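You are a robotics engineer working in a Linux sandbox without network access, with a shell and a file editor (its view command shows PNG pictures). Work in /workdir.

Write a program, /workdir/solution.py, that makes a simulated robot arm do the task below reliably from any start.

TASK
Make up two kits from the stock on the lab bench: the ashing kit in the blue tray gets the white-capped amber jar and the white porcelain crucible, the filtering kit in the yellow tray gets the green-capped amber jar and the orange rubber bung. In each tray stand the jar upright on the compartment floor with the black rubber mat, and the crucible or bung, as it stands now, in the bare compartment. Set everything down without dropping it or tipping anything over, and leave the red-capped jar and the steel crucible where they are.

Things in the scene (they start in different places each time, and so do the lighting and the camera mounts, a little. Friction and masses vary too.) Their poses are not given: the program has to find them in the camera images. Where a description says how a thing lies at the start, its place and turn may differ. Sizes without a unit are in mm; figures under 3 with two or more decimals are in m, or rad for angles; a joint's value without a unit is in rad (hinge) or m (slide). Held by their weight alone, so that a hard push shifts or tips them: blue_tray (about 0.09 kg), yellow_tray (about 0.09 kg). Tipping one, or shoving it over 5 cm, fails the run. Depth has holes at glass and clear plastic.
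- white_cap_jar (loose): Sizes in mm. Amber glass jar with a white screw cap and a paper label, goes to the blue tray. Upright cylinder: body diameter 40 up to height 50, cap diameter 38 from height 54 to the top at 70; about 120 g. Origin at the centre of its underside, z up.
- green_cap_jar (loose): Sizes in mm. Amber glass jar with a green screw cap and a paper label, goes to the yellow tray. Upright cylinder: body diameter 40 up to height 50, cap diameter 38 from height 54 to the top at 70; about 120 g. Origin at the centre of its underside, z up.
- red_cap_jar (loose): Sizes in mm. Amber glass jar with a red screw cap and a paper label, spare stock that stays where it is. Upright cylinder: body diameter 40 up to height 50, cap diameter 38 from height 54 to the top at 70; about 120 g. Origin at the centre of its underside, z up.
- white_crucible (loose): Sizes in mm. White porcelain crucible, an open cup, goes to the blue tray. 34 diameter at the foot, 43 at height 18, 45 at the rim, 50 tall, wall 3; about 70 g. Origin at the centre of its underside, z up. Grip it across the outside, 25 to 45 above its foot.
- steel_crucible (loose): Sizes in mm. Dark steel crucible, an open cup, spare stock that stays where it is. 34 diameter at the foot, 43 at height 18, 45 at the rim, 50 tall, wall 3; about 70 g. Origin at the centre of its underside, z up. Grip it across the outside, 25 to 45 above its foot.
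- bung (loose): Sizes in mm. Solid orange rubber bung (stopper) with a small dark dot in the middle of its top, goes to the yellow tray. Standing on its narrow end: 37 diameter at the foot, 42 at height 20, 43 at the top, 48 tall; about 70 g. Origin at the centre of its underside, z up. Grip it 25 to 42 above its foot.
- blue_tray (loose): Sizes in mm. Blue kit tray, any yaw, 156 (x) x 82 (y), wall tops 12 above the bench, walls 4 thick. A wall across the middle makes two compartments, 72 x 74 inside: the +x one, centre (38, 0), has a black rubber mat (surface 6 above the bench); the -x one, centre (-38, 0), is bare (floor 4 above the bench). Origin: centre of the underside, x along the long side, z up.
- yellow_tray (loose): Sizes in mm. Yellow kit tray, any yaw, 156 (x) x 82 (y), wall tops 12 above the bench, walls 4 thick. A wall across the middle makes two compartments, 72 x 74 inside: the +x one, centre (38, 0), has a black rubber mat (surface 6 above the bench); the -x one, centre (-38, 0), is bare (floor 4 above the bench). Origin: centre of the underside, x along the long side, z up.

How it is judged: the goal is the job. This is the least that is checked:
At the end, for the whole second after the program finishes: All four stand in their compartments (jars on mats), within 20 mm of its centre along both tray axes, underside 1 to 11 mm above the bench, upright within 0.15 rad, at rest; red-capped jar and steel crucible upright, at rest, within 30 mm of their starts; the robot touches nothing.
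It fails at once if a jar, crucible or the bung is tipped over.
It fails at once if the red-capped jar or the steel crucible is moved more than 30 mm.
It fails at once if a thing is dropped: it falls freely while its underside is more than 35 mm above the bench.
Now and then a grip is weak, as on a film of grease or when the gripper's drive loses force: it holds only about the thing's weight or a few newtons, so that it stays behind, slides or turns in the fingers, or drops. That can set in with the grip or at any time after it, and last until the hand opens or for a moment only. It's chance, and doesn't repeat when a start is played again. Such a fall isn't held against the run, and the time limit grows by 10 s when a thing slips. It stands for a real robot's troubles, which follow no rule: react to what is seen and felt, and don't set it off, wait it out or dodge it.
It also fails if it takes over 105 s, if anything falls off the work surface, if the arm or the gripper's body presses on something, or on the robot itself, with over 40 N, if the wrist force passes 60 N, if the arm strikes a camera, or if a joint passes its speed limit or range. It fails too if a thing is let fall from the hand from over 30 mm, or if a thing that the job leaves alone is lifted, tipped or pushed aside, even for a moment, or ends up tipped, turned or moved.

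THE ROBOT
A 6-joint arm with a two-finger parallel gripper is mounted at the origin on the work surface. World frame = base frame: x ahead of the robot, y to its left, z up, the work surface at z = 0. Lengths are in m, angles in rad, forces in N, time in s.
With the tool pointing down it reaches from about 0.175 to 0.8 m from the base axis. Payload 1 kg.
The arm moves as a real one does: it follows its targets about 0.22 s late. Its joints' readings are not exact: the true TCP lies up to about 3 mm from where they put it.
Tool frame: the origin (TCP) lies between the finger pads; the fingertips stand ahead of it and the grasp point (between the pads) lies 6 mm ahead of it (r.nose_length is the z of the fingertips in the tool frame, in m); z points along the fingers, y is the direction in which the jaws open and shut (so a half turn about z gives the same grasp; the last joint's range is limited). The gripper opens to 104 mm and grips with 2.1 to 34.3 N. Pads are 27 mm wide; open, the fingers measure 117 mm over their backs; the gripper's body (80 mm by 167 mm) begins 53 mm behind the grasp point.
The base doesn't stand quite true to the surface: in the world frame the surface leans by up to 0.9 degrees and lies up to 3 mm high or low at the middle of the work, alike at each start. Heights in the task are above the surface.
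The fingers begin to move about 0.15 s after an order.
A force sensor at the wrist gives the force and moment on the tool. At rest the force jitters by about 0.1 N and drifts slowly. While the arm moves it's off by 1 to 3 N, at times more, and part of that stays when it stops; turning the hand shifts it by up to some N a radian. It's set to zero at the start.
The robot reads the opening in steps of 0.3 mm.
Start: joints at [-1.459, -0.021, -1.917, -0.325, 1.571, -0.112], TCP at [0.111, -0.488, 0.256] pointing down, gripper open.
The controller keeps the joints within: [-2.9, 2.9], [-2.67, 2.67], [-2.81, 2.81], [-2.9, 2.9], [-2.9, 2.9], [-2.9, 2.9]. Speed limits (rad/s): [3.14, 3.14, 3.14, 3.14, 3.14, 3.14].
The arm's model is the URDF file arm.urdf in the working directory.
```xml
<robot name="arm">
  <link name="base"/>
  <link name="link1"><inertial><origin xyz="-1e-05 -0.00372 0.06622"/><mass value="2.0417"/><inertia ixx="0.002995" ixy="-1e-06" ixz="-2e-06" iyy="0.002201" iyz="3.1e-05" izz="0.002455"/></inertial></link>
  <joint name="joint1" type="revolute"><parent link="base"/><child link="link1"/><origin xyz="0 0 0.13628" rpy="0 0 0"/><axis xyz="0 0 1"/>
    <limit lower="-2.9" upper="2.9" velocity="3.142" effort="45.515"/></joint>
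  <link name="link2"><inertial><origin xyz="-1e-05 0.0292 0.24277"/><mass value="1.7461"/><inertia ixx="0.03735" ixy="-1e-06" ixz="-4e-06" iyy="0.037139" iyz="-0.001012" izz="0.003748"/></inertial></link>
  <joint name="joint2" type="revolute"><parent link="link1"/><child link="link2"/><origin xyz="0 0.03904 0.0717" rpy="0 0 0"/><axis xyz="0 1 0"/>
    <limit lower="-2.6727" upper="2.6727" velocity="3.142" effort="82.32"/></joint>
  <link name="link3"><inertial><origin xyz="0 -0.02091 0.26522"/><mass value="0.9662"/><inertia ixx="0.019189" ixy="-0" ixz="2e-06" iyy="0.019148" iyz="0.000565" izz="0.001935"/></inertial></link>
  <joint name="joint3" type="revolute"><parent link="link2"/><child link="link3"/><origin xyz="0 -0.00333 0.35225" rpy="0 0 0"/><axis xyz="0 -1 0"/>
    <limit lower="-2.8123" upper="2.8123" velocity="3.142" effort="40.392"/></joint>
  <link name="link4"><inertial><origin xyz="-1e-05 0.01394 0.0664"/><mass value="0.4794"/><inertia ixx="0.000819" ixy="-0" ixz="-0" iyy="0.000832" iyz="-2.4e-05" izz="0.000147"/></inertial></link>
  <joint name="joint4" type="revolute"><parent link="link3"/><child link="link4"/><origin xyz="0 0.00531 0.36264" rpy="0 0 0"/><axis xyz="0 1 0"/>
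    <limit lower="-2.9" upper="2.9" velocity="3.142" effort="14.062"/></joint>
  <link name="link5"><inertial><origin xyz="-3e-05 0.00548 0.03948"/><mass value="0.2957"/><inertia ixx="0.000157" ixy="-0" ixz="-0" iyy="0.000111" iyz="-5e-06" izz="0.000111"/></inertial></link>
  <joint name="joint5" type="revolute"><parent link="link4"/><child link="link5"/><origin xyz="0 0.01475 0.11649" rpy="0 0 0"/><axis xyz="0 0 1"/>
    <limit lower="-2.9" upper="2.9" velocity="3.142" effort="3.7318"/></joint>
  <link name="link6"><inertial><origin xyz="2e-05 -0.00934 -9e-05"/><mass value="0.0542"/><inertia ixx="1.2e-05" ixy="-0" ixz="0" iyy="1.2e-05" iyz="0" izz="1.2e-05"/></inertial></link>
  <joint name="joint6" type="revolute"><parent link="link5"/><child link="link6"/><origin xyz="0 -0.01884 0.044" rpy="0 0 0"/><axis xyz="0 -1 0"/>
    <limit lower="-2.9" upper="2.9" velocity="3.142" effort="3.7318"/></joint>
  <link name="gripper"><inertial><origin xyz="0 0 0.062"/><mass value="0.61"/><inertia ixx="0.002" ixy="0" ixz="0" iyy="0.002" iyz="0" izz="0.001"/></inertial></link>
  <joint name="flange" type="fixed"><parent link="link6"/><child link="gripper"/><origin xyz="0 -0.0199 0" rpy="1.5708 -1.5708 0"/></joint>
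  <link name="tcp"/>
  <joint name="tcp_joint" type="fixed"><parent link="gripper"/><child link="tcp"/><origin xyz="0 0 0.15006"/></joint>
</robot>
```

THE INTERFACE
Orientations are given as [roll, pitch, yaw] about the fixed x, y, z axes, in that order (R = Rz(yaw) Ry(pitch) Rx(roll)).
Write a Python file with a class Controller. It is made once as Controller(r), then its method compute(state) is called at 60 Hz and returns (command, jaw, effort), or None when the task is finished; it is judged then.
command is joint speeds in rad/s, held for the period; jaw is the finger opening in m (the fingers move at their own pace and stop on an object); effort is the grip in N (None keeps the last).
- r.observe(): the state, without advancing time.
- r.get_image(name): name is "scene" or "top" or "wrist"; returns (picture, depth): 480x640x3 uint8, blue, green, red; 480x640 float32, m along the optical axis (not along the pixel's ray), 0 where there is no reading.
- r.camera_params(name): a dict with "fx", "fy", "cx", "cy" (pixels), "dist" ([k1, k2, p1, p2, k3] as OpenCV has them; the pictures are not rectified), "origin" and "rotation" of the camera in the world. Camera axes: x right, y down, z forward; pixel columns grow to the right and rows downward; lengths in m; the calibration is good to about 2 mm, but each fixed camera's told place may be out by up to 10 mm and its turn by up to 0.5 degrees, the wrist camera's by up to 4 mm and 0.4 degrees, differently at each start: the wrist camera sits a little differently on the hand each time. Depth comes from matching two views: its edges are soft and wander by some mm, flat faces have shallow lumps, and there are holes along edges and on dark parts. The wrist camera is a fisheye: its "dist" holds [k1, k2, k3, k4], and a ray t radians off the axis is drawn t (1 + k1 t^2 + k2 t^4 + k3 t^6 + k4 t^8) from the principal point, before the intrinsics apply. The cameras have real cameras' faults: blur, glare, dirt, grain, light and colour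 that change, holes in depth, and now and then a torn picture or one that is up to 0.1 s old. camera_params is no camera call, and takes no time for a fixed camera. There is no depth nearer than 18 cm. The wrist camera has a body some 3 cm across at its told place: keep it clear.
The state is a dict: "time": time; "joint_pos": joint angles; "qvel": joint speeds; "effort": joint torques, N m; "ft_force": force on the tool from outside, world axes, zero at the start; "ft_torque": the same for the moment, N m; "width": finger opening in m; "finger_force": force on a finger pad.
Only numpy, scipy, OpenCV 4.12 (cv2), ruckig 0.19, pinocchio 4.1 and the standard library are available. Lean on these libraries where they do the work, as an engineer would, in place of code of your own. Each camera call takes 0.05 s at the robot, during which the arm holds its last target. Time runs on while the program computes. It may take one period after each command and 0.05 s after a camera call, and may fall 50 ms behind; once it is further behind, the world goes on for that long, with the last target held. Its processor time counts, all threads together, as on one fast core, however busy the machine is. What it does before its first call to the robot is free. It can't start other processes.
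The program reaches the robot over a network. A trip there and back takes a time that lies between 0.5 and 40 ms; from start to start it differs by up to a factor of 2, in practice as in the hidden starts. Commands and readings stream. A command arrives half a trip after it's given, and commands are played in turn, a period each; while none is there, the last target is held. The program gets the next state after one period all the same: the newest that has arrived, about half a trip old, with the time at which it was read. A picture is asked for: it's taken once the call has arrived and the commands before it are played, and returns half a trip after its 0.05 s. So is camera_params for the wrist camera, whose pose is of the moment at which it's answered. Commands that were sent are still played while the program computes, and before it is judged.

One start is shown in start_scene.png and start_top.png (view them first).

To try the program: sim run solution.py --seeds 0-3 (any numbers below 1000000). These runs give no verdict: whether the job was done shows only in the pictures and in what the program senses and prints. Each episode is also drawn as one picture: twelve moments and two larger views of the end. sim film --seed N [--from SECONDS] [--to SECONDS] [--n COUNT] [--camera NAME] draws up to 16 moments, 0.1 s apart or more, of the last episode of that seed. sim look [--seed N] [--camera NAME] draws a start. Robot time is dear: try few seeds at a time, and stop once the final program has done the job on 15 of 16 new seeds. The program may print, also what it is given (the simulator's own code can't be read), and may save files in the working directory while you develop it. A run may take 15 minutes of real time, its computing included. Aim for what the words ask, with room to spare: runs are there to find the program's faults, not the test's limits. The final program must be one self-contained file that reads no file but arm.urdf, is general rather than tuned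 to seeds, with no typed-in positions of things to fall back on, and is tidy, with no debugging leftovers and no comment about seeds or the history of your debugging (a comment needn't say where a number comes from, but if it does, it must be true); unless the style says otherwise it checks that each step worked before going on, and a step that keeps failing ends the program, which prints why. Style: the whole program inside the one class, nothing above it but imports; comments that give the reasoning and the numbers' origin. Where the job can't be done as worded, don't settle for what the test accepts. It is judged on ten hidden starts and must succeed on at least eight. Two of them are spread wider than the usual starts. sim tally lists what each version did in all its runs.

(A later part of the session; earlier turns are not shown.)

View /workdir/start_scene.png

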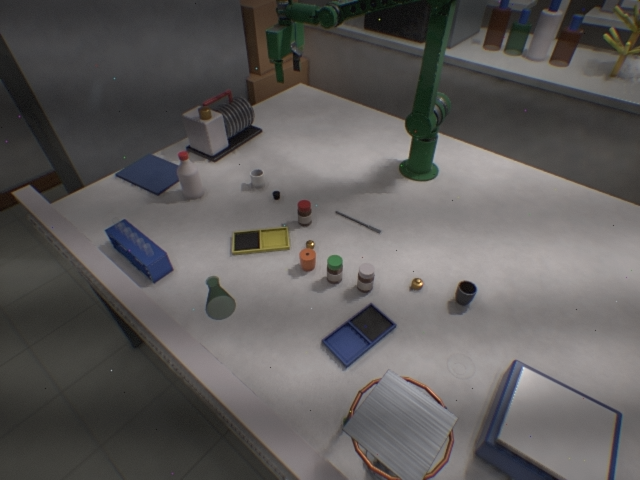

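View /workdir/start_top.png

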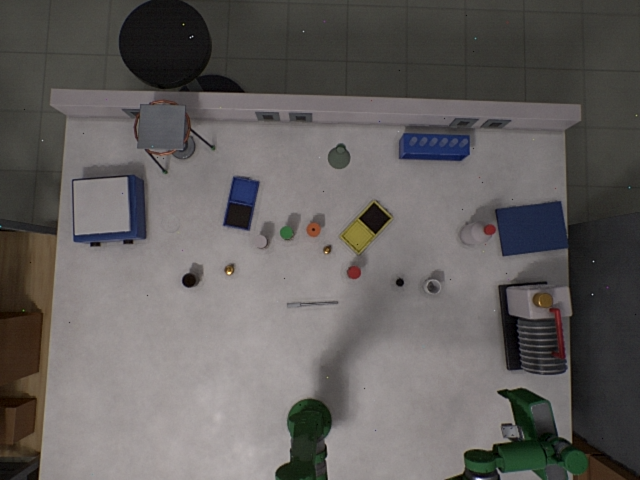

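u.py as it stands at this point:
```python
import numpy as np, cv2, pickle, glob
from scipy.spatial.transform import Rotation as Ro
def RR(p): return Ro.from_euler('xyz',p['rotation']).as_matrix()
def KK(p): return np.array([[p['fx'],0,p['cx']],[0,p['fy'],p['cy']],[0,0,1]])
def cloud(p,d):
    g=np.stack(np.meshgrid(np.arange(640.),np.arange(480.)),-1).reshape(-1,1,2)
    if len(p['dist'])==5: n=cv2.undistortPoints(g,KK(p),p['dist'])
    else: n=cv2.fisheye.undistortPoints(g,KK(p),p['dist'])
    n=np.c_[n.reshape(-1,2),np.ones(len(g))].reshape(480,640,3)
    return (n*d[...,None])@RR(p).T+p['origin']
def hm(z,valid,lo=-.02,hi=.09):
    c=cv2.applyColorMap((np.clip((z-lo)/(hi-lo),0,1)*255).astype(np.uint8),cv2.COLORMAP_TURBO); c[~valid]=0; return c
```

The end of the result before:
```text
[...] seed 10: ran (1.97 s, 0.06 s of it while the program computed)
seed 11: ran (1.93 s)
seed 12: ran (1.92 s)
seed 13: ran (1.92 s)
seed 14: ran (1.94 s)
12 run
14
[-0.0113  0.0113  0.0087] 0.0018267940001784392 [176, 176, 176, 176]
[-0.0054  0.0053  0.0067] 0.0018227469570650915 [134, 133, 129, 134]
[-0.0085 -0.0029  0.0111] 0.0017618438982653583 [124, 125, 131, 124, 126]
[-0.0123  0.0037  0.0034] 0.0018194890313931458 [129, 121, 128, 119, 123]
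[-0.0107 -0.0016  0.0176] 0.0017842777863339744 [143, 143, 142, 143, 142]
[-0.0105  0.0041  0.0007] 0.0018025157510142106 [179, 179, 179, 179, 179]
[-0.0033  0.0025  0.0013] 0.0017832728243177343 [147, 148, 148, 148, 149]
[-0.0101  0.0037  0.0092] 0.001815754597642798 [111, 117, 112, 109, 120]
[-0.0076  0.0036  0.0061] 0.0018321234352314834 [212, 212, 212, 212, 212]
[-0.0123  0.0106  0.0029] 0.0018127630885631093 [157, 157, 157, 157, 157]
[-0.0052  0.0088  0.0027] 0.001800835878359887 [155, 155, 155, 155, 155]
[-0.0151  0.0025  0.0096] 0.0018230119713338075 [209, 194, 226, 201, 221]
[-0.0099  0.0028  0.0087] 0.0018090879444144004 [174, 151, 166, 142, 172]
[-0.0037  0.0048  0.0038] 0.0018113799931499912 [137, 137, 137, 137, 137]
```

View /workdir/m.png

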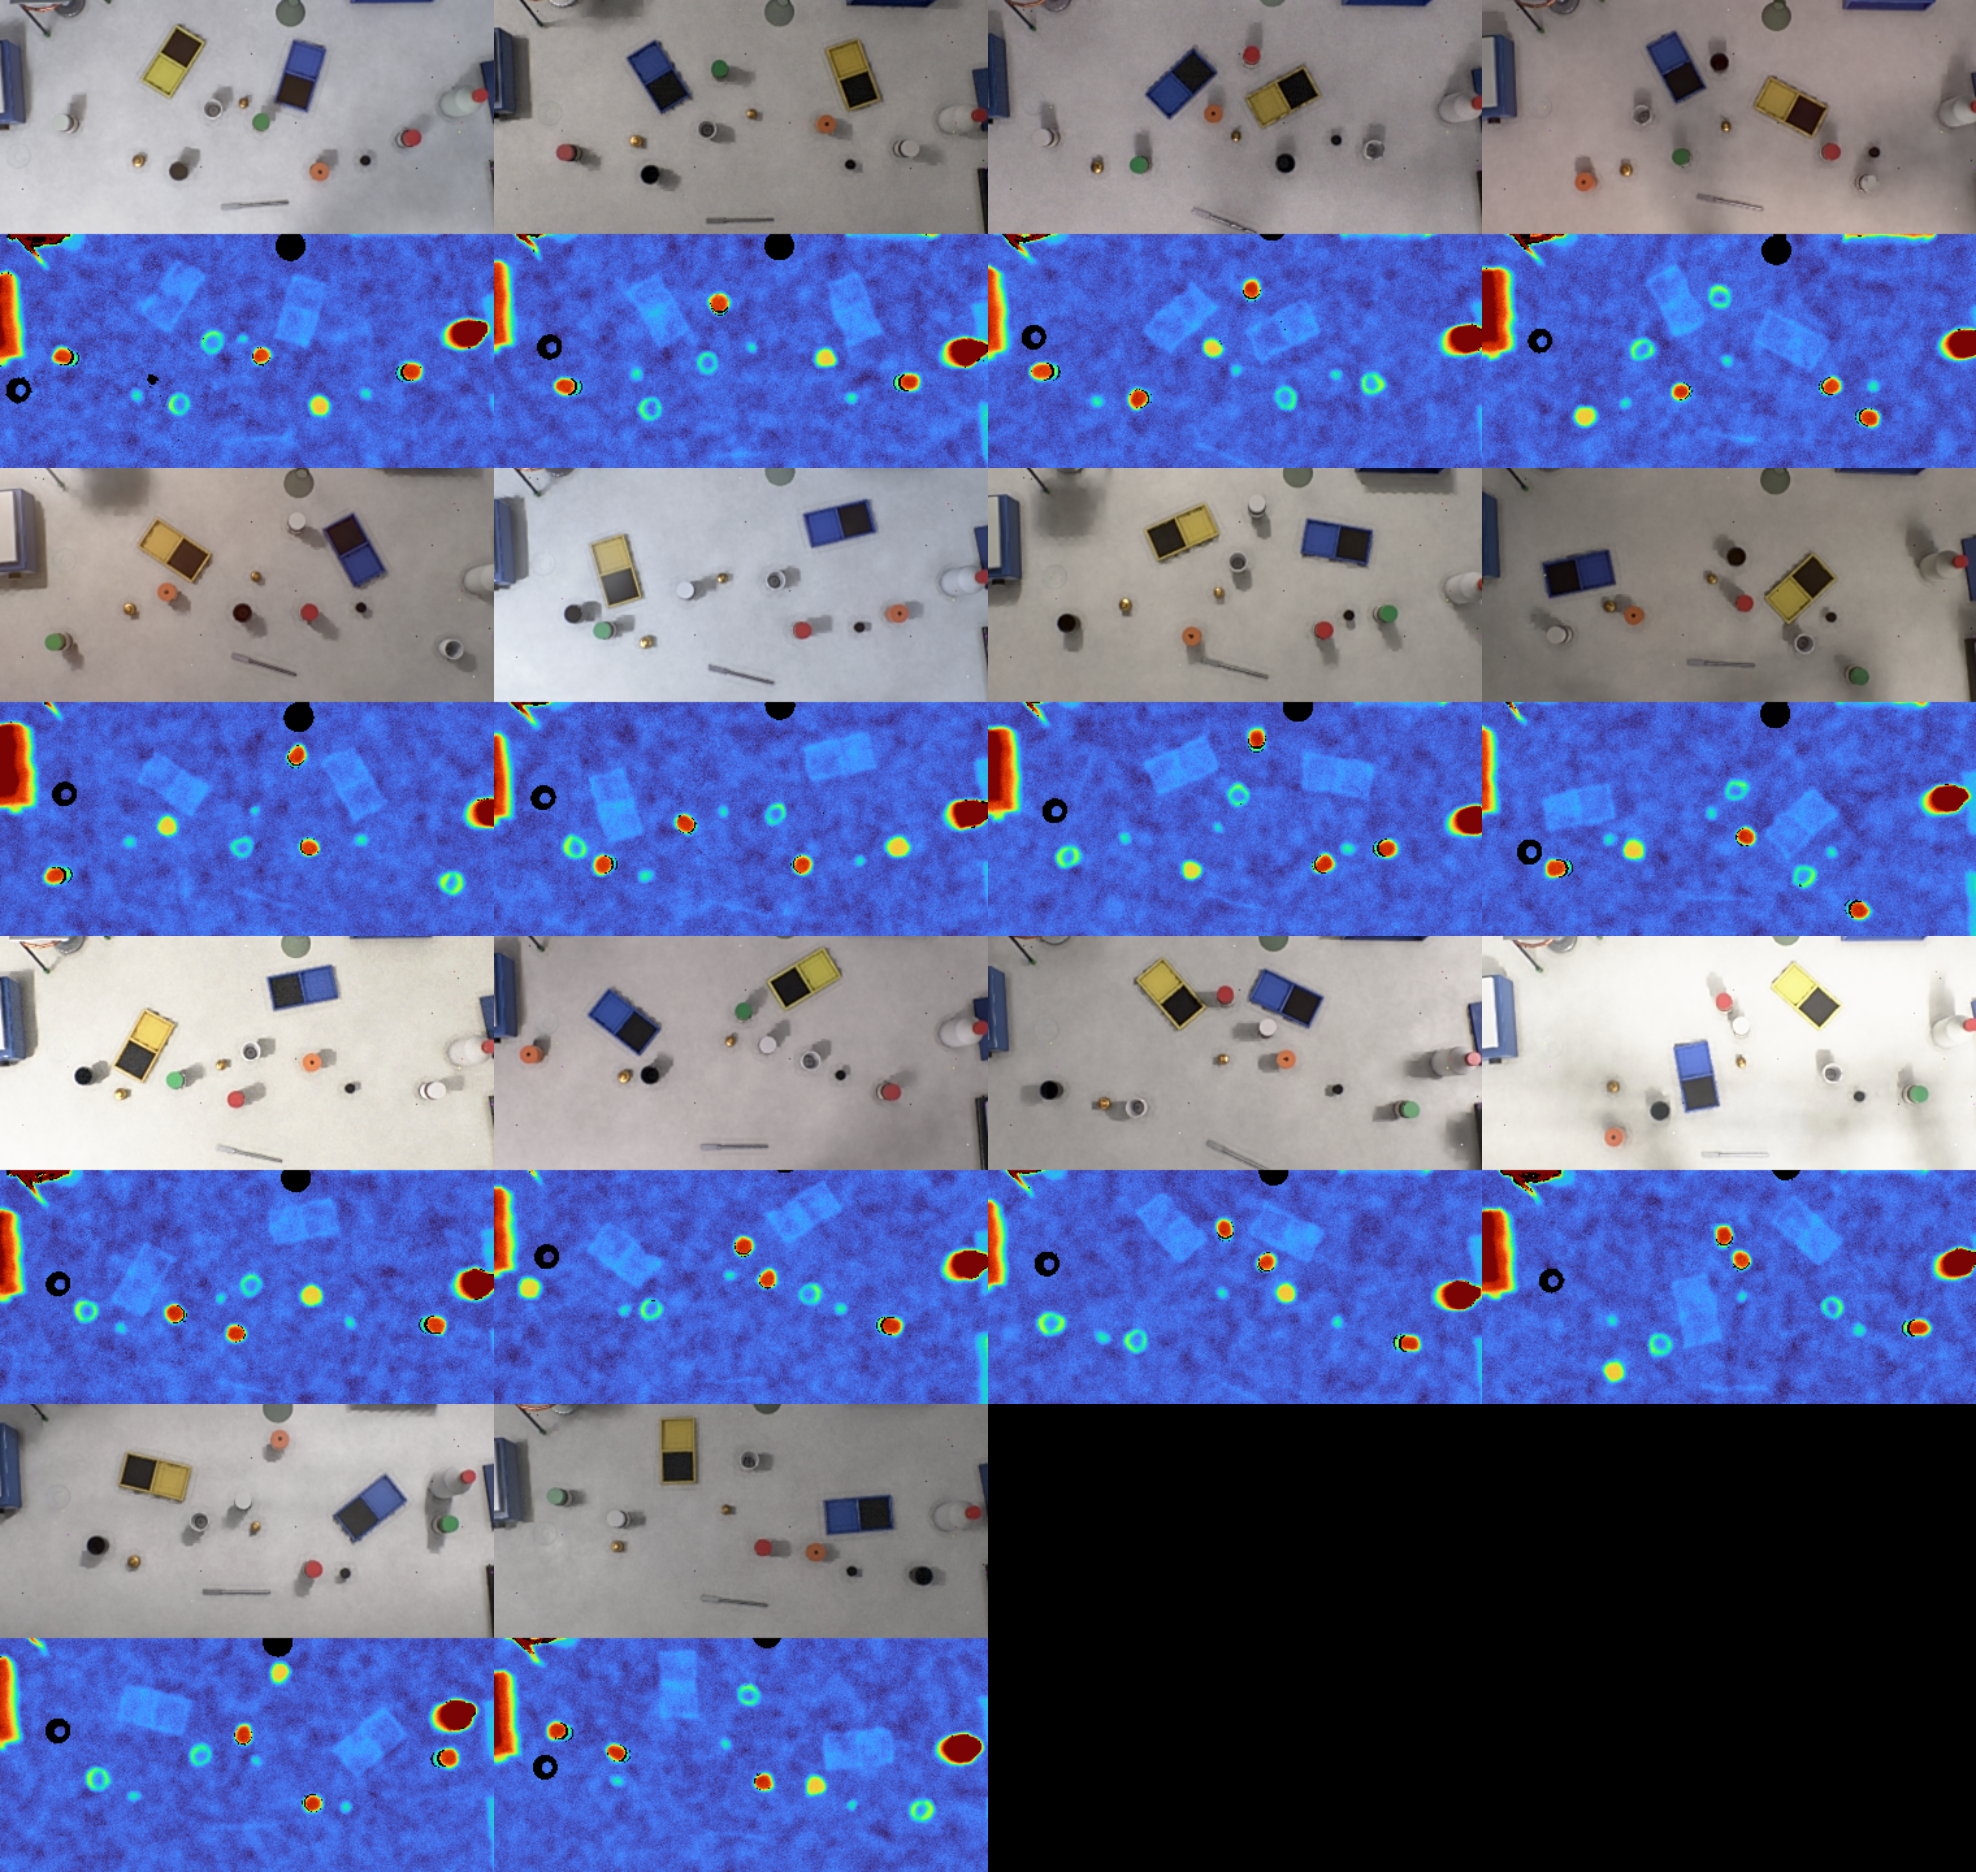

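```bash
cd /workdir; cat > probe.py <<'E'
import numpy as np, pickle, time, cv2, pinocchio as pin, ruckig
from scipy.spatial.transform import Rotation as Ro
from scipy import ndimage as ni
class Controller:
    def __init__(s,r):
        s.r=r; s.m=pin.buildModelFromUrdf('arm.urdf'); s.d=s.m.createData(); s.f=s.m.getFrameId('tcp')
        s.st=r.observe(); s.q=np.array(s.st['joint_pos']); s.jaw=.104; s.eff=15.; s.log=[]; s.pics=[]; s.tag=''
        s.g=s.run()
    def fk(s,q):
        pin.framesForwardKinematics(s.m,s.d,q); return s.d.oMf[s.f].copy()
    def ik(s,p,q):
        T=pin.SE3(pin.rpy.rpyToMatrix(np.pi,0,p[3]),np.array(p[:3])); q=q.copy()
        for i in range(3):
            e=pin.log6(s.fk(q).actInv(T)).vector
            q+=np.linalg.solve(pin.computeFrameJacobian(s.m,s.d,q,s.f),e)
        return q
    def move(s,p,v=.4,a=.8):
        T=s.fk(s.q); p0=np.r_[T.translation,np.arctan2(T.rotation[1,0],T.rotation[0,0])]
        p=np.array(p); p[3]=p0[3]+(p[3]-p0[3]+np.pi)%(2*np.pi)-np.pi
        L=max(np.linalg.norm((p-p0)[:3]),abs(p-p0)[3]*.2,1e-4)
        i=ruckig.InputParameter(1); i.target_position=[L]; i.max_velocity=[v]; i.max_acceleration=[a]; i.max_jerk=[6.]
        tr=ruckig.Trajectory(1); ruckig.Ruckig(1).calculate(i,tr)
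        for t in np.arange(1,int(tr.duration*60)+2)/60:
            q=s.ik(p0+(p-p0)*tr.at_time(min(t,tr.duration))[0][0]/L,s.q); u=(q-s.q)*60; s.q=q; yield u
    def wait(s,t):
        for i in range(int(t*60)): yield np.zeros(6)
    def snap(s,tag):
        a=s.r.get_image('wrist'); s.pics.append((tag,a,s.r.camera_params('wrist'),s.r.observe()))
    def run(s):
        p=s.r.camera_params('top'); F=[s.r.get_image('top') for i in range(3)]
        s.pics.append(('top',F,p,s.st))
        im=F[0][0].astype(float); d=np.max([f[1] for f in F],0)
        g=np.stack(np.meshgrid(np.arange(640.),np.arange(480.)),-1).reshape(-1,1,2)
        n=cv2.undistortPoints(g,np.array([[p['fx'],0,p['cx']],[0,p['fy'],p['cy']],[0,0,1]]),p['dist'])
        P=(np.c_[n.reshape(-1,2),np.ones(len(g))].reshape(480,640,3)*d[...,None])@Ro.from_euler('xyz',p['rotation']).as_matrix().T+p['origin']
        def at(u,v,k=3): return np.median(P[v-k:v+k+1,u-k:u+k+1].reshape(-1,3),0)
        green,cru,bung,white,blue,yel=[at(*a) for a in ((304,203),(294,250),(386,246),(450,264),(257,209),(407,207))]
        def yaw(p): return np.arctan2(p[1],p[0])
        yield from s.move([.35,-.25,.25,-.6]); 
        for n,p in (('yel',yel),('white',white),('bung',bung),('blue',blue),('cru',cru),('green',green)):
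            s.tag='to'+n
            yield from s.move([p[0],p[1],.15,yaw(p)]); yield from s.wait(.6); s.snap(n)
        s.tag='turn'
        for k in (1.5,0,-1.5):
            yield from s.move([p[0],p[1],.15,yaw(p)+k])
            if k: yield from s.wait(.6); s.snap('green%g'%k)
        s.tag='down'; y=yaw(p)-1.5
        yield from s.move([p[0],p[1],.05,y],.15); yield from s.wait(.6); s.snap('low')
        s.tag='close'; s.jaw=0.; yield from s.wait(1.5); s.snap('closed')
        s.tag='lift'; yield from s.move([p[0],p[1],.078,y],.1); yield from s.wait(.6); s.snap('lifted')
        s.tag='carry'; yield from s.move([p[0]-.03,p[1]-.14,.078,y-.5],.18,.4); yield from s.wait(.6); s.snap('carried')
        s.tag='lower'; f0=s.st['ft_force'][2]
        for u in s.move([p[0]-.03,p[1]-.14,.04,y-.5],.02,.4):
            yield u
            if s.st['ft_force'][2]-f0>3: break
        s.tag='touched'; yield from s.wait(.8); s.snap('down')
        s.tag='open'; s.jaw=.075; yield from s.wait(.8); s.snap('open')
        pickle.dump((s.log,s.pics),open('/workdir/d/probe.pk','wb'))
    def compute(s,st):
        s.st=st; u=next(s.g,None)
        if u is None: return None
        s.log.append((s.tag,st,s.q.copy())); return u,s.jaw,s.eff
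E
sim run probe.py --seeds 2
```

```text
seed 2: ran (30.02 s, 0.21 s of it while the program computed)
  peaks (forces smoothed over 0.04 s; joint_speed as a share of its limit): {'wrist_N': 9.65, 'joint_speed': 0.61}
seed 2 drawn, picture: /workdir/pics/film_15_2.png
1 run
```

```bash
cd /workdir; cat > v2.py <<'E'
from u import *
log,pics=pickle.load(open('d/probe.pk','rb'))
o=[]
for tag,(im,d),p,st in pics[1:]:
    P=cloud(p,d); sl=np.s_[130:330,190:450]
    a=np.vstack([im[sl],hm(P[...,2],d>0,-.01,.08)[sl]]); a=cv2.resize(a,None,fx=1.5,fy=1.5); cv2.putText(a,tag,(5,20),0,.7,(0,0,255),2); o.append(a)
    m=(d>0)&(abs(P[...,2])<.015)&(np.linalg.norm(P[...,:2]-p['origin'][:2],axis=2)<.25)
    for t in (.006,.003,.002):
      c=np.linalg.lstsq(np.c_[P[m][:,:2],np.ones(m.sum())],P[m][:,2],rcond=None)[0]; h=P[...,2]-P[...,:2]@c[:2]-c[2]; m&=abs(h)<t
    k=(abs(h-.07)<.004)&(np.linalg.norm(P[...,:2]-[.6,.06],axis=2)<.06)&(d>0)
    print(tag,c.round(4),(c@[.5,0,1]).round(4),P[k].mean(0).round(4) if k.any() else '',st['width'])
o+=[o[0]*0]*(15-len(o))
cv2.imwrite('m.png',np.vstack([np.hstack(o[i:i+5]) for i in range(0,15,5)]))
try:
    import matplotlib; matplotlib.use('Agg'); import matplotlib.pyplot as pl
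    t=np.array([l[1]['time'] for l in log]); f,a=pl.subplots(5,1,figsize=(18,13))
    a[0].plot(t,[l[1]['ft_force'] for l in log]); a[1].plot(t,[l[1]['joint_pos']-l[2] for l in log]); a[1].set_ylim(-.01,.01)
    a[2].plot(t,[l[1]['ft_torque'] for l in log]);a[3].plot(t,[[l[1]['finger_force'],l[1]['width']*100] for l in log])
    a[4].plot(t,[[l[1]['joint_pos'][0],l[2][0]] for l in log])
    for i in range(1,len(log)):
        if log[i][0]!=log[i-1][0]: a[0].axvline(t[i],c='k'); a[0].text(t[i],0,log[i][0])
    for x in a: x.grid()
    pl.tight_layout();pl.savefig('m2.png')
except ImportError: print('no mpl')
E
python3 v2.py
```

View /workdir/m.png

View /workdir/m2.png

View /workdir/pics/film_15_2.png

```text
yel [-0.0102 -0.0008  0.006 ] 0.0009  0.103846
white [-0.0109  0.      0.006 ] 0.0006 [0.6495 0.0304 0.0683] 0.103846
bung [-0.0095 -0.0011  0.0056] 0.0008 [0.6364 0.0362 0.069 ] 0.103846
blue [-0.0074  0.0004  0.0061] 0.0023 [0.6356 0.0412 0.0708] 0.103846
cru [-0.0073 -0.0032  0.0059] 0.0022 [0.6337 0.0379 0.0707] 0.103846
green [-0.0083 -0.0028  0.0062] 0.002 [0.6368 0.0383 0.0705] 0.103846
green1.5 [-0.004   0.0037  0.0031] 0.0012 [0.6368 0.0375 0.0705] 0.103846
green-1.5 [-0.0118  0.0037  0.0082] 0.0023 [0.6389 0.0401 0.0706] 0.103846
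low [-0.0122  0.0047  0.0083] 0.0022  0.103846
closed [-0.0119  0.0041  0.0082] 0.0023  0.039456
lifted [-0.0119  0.0039  0.0083] 0.0023  0.039456
carried [-0.0117  0.0036  0.008 ] 0.0022  0.039456
down [-0.0112  0.006   0.008 ] 0.0024  0.039456
open [-0.011   0.0065  0.0079] 0.0024  0.075076
no mpl
```

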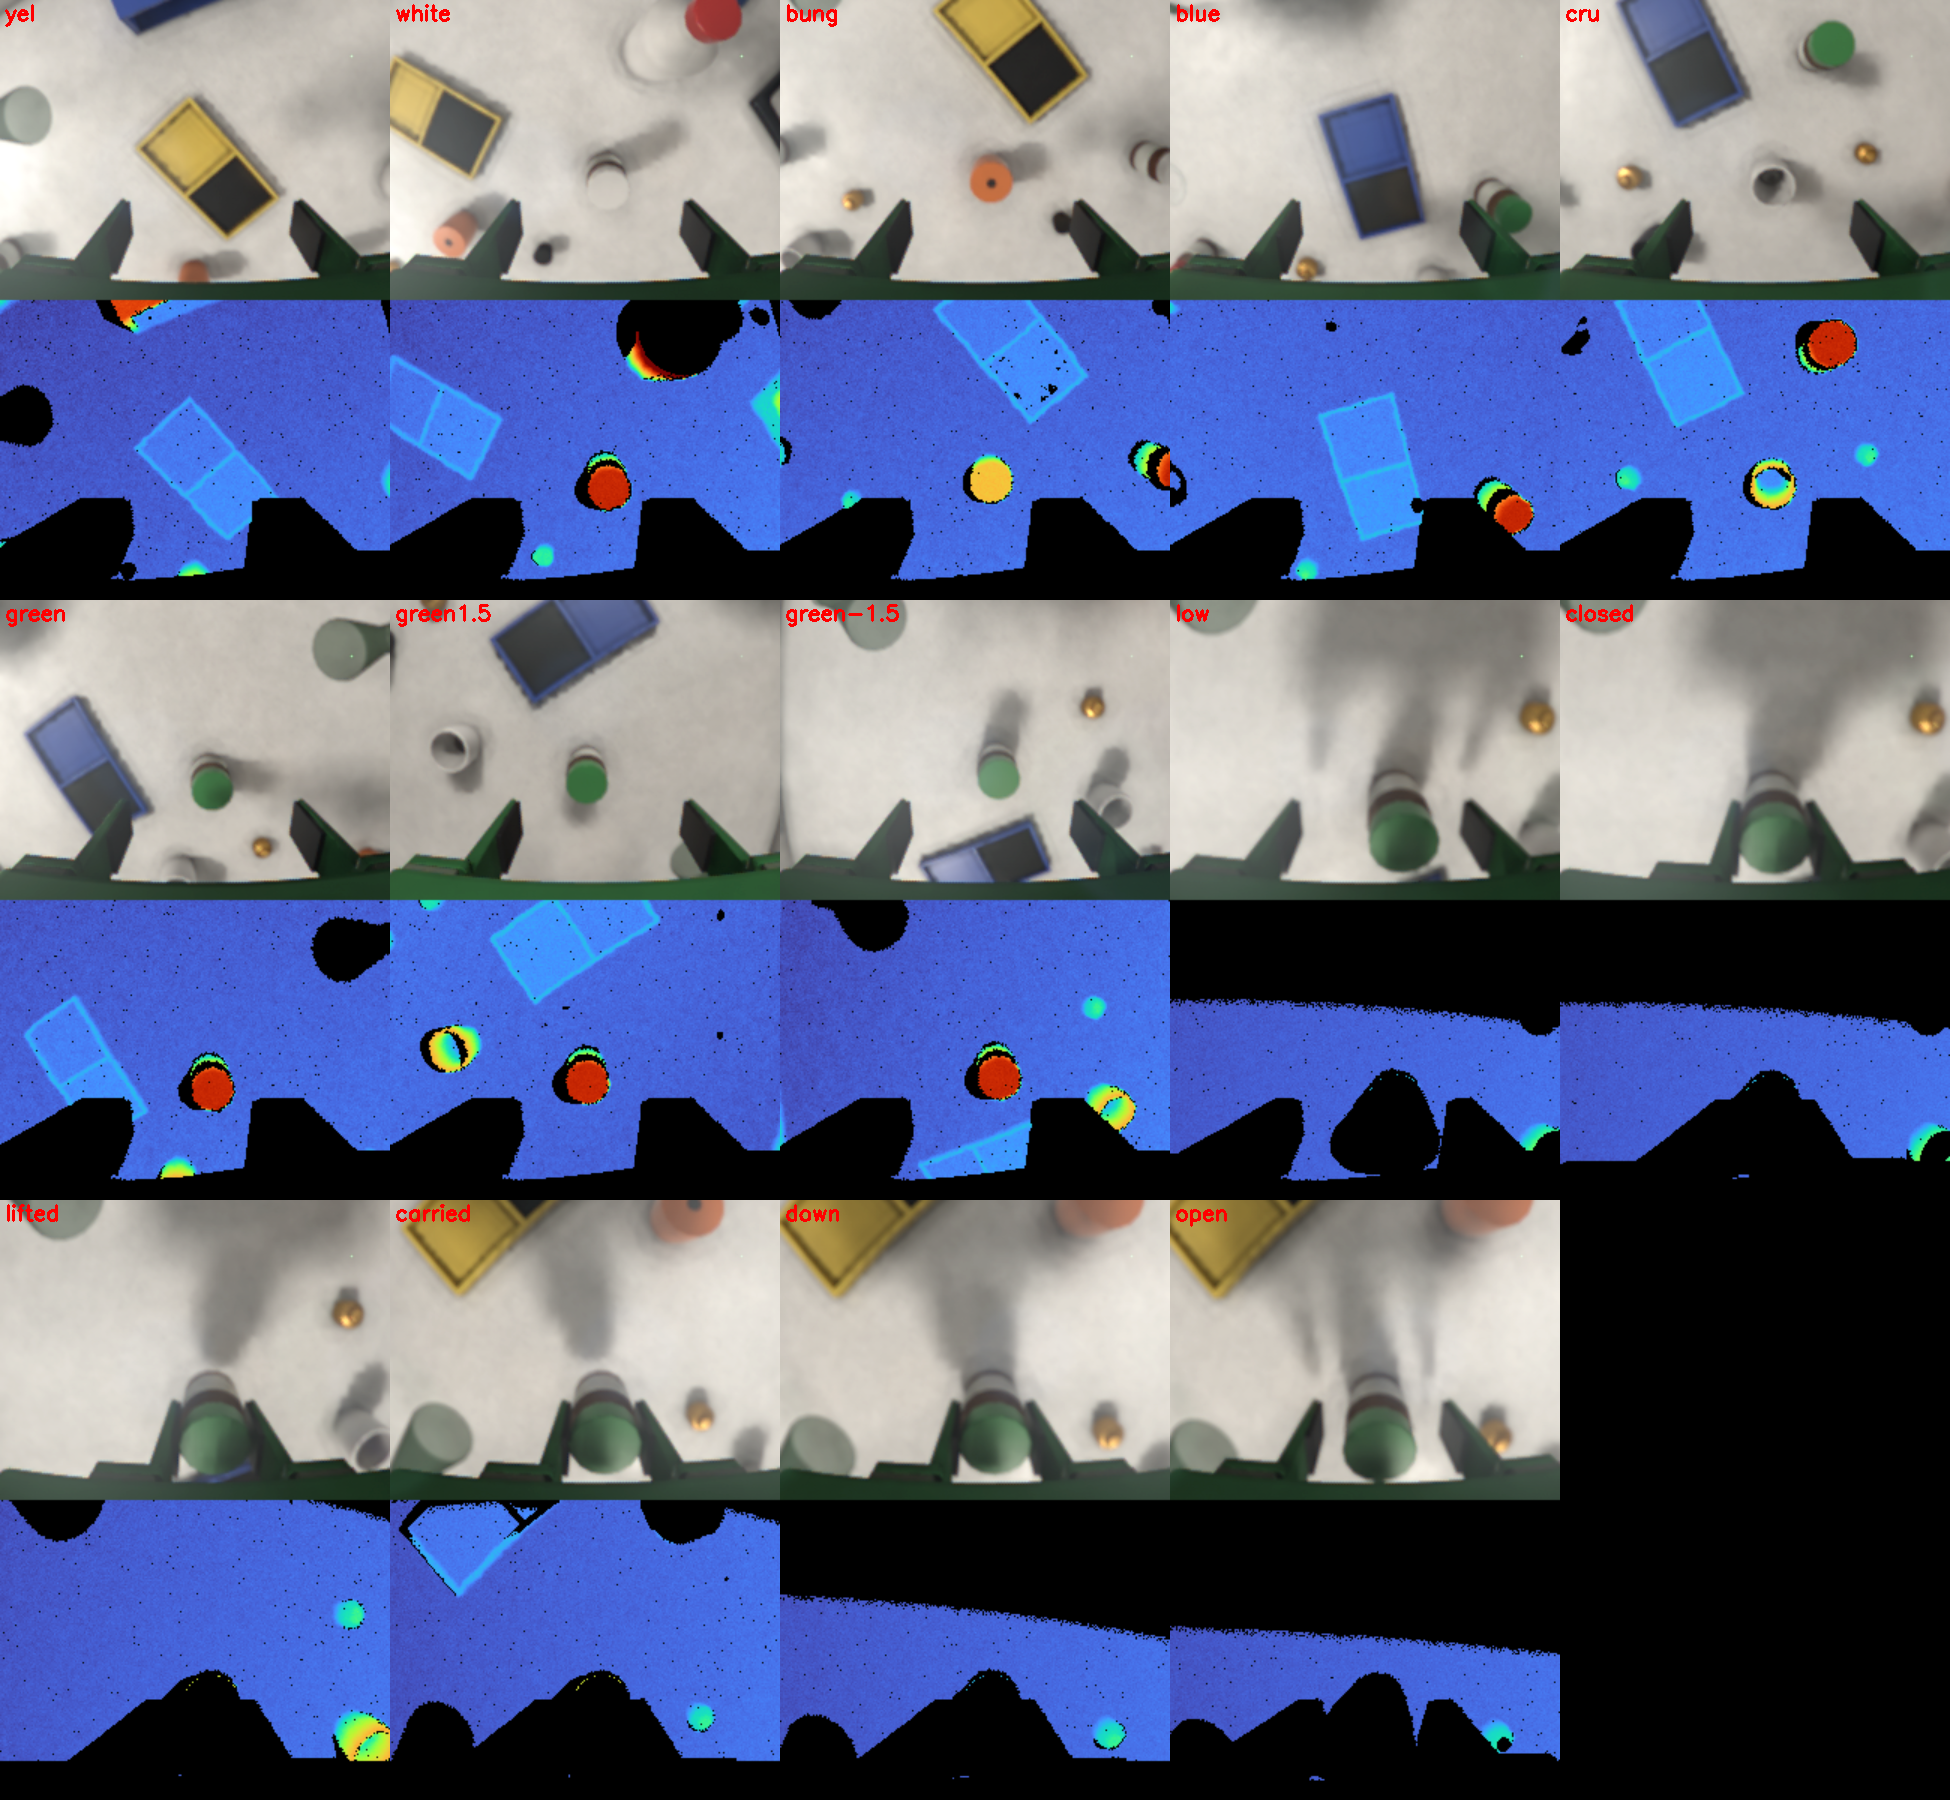

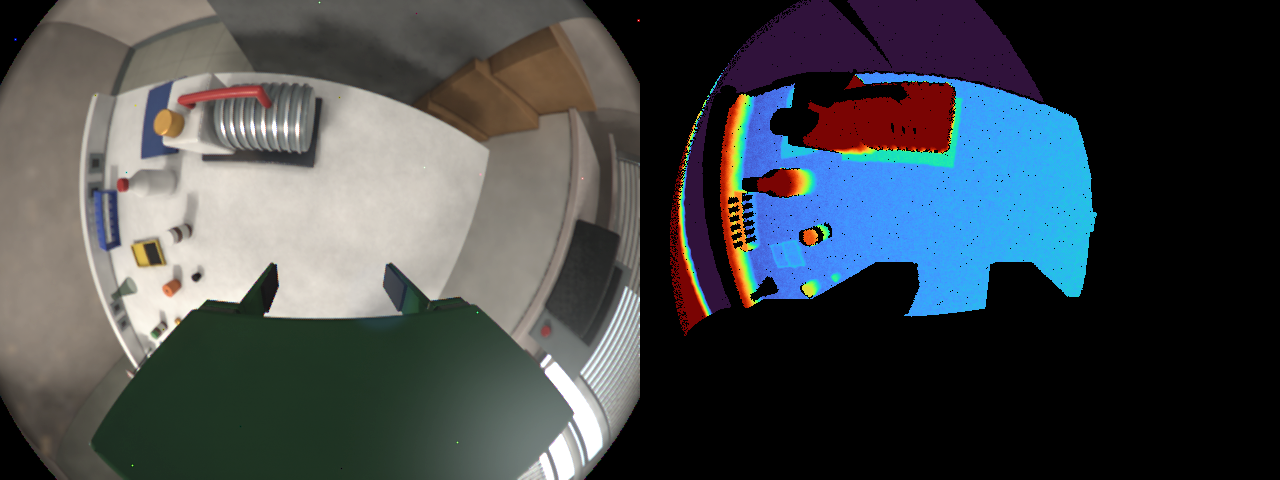

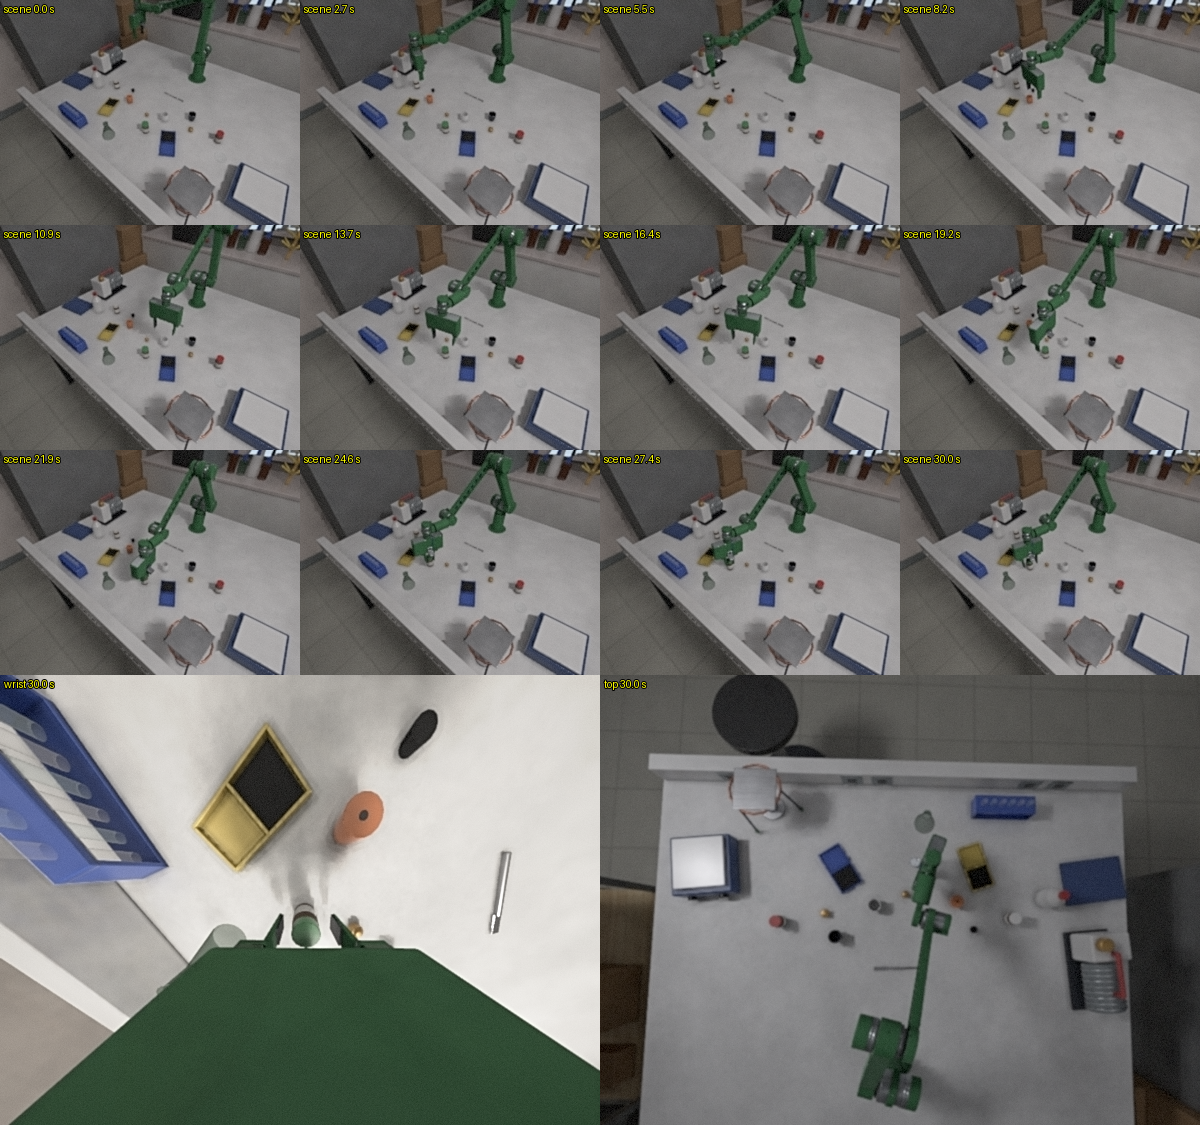

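```bash
cd /workdir; cat >> u.py <<'E'
def plot(t,panels,marks=(),W=1800,H=250):
    out=[]
    for name,Y,*lim in panels:
        Y=np.array(Y,float).reshape(len(t),-1); lo,hi=lim if lim else (Y.min(),Y.max()+1e-9)
        im=np.full((H,W,3),255,np.uint8); X=((t-t[0])/(t[-1]-t[0])*(W-1))
        for v in np.linspace(lo,hi,5):
            y=int((hi-v)/(hi-lo)*(H-20)+10); cv2.line(im,(0,y),(W,y),(220,220,220)); cv2.putText(im,'%.4g'%v,(0,y),0,.4,(0,0,0))
        for s in range(int(t[0])+1,int(t[-1])+1):
            x=int((s-t[0])/(t[-1]-t[0])*(W-1)); cv2.line(im,(x,0),(x,H),(235,235,235)); cv2.putText(im,str(s),(x,H-2),0,.35,(0,0,0))
        for tm,l in marks:
            x=int((tm-t[0])/(t[-1]-t[0])*(W-1)); cv2.line(im,(x,0),(x,H),(120,120,120)); cv2.putText(im,l,(x,25),0,.4,(0,0,0))
        for k,c in zip(range(Y.shape[1]),[(0,0,255),(0,160,0),(255,0,0),(200,0,200),(0,160,200),(0,0,0)]):
            cv2.polylines(im,[np.c_[X,np.clip((hi-Y[:,k])/(hi-lo)*(H-20)+10,-5,H+5)].astype(np.int32)],False,c,1,cv2.LINE_AA)
        cv2.putText(im,name,(W-200,15),0,.5,(0,0,0)); out.append(im)
    return np.vstack(out)
E
python3 -c "
from u import *
log,pics=pickle.load(open('d/probe.pk','rb'))
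t=np.array([l[1]['time'] for l in log]);g=lambda k:np.array([l[1][k] for l in log]);qc=np.array([l[2] for l in log])
mk=[(t[i],log[i][0]) for i in range(1,len(log)) if log[i][0]!=log[i-1][0]]
cv2.imwrite('m2.png',plot(t,[('F',g('ft_force'),-4,4),('F',g('ft_force')),('T',g('ft_torque')),('qerr',g('joint_pos')-qc,-.01,.01),('ff',np.c_[g('finger_force'),g('width')*100]),('v',np.c_[g('qvel')[:,[0,5]],np.gradient(qc,axis=0)[:,[0,5]]*60])],mk))
i=[k for k,l in enumerate(log) if l[0]=='touched'][0]
for k in range(i-10,i+30,2): print(t[k].round(3),g('ft_force')[k].round(2),g('ft_torque')[k].round(3))
i=[k for k,l in enumerate(log) if l[0]=='close'][0]
for k in range(i,i+70,4): print(t[k].round(3),g('width')[k],g('finger_force')[k],g('ft_force')[k].round(2))
"
```

View /workdir/m2.png

```text
26.683 [-0.36 -0.61 -1.16] [0.011 0.013 0.021]
26.717 [-0.36 -0.69 -1.29] [0.015 0.012 0.018]
26.75 [-0.29 -0.91 -1.06] [0.016 0.008 0.01 ]
26.783 [-0.28 -0.77 -0.8 ] [0.01  0.014 0.008]
26.817 [-0.97 -0.26  1.45] [0.054 0.139 0.002]
26.85 [-0.81 -0.58  3.14] [0.066 0.193 0.013]
26.883 [-1.08 -0.7   4.44] [0.06  0.259 0.013]
26.917 [-1.57 -0.24  6.15] [0.085 0.335 0.016]
26.95 [-1.67 -0.33  7.29] [0.103 0.385 0.013]
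26.983 [-1.88  0.01  7.57] [0.107 0.413 0.001]
27.017 [-1.76 -0.08  7.91] [0.11  0.422 0.01 ]
27.05 [-1.63 -0.09  8.46] [0.12  0.438 0.007]
27.083 [-1.72  0.1   8.58] [0.112 0.451 0.007]
27.117 [-1.89 -0.11  8.79] [0.119 0.459 0.02 ]
27.15 [-1.72 -0.18  8.86] [0.121 0.463 0.011]
27.183 [-1.74 -0.04  9.15] [0.114 0.46  0.011]
27.217 [-1.69 -0.01  8.99] [0.127 0.465 0.008]
27.25 [-1.66 -0.12  9.28] [0.124 0.472 0.01 ]
27.283 [-1.75  0.    9.18] [0.129 0.479 0.01 ]
27.317 [-1.74 -0.1   9.39] [0.13  0.478 0.011]
20.275 0.103846 0.0 [-0.05 -0.1  -0.28]
20.408 0.103846 0.0 [ 0.01 -0.17 -0.33]
20.475 0.103846 0.0 [-0.01 -0.19 -0.22]
20.542 0.099188 0.0 [ 0.12 -0.18 -0.39]
20.608 0.083844 0.0 [ 0.02 -0.13 -0.23]
20.675 0.06576 0.0 [-0.09 -0.1  -0.36]
20.742 0.046854 0.0715568067971617 [-0.42 -0.1   0.2 ]
20.808 0.039456 14.991698509659255 [-0.05 -0.05 -0.17]
20.875 0.039456 14.993162282157186 [-0.07 -0.16 -0.01]
20.942 0.039456 14.993025864582217 [-0.19 -0.21 -0.13]
21.008 0.039456 14.9930706633734 [ 0.01 -0.08  0.05]
21.075 0.039456 14.993361380056394 [ 0.05 -0.03 -0.02]
21.142 0.039456 14.993377203872704 [-0.06 -0.   -0.17]
21.208 0.039456 14.993379954401362 [-0.14 -0.13  0.08]
21.275 0.039456 14.993236912664294 [-0.09 -0.06 -0.04]
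21.342 0.039456 14.993150427219755 [-0.08 -0.14 -0.04]
21.408 0.039456 14.993208035555377 [-0.09 -0.23 -0.04]
21.475 0.039456 14.993179492817816 [-0.14 -0.02 -0.06]
```

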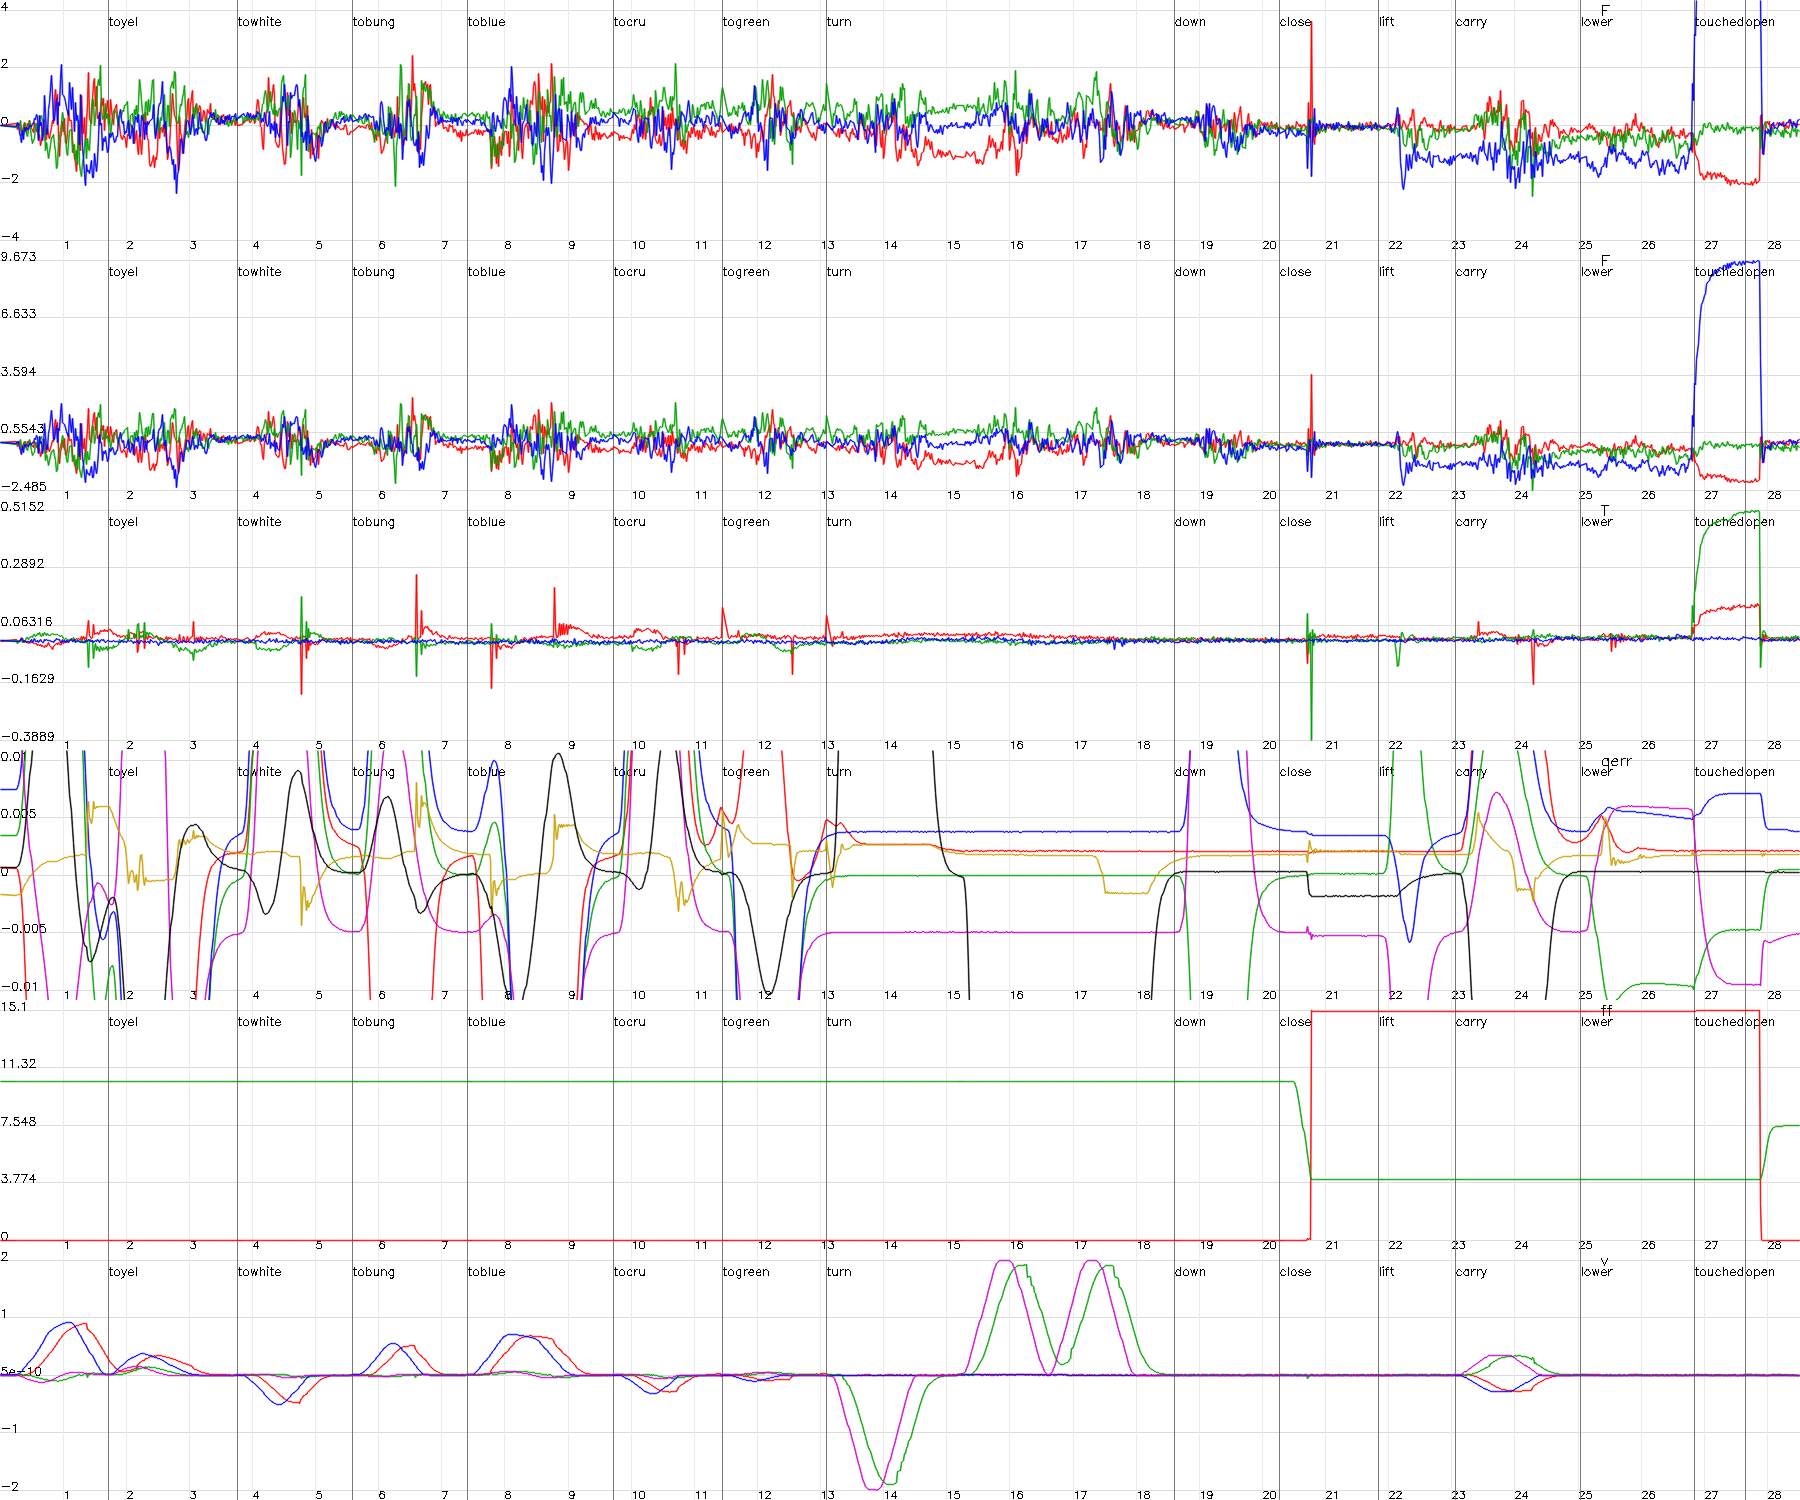

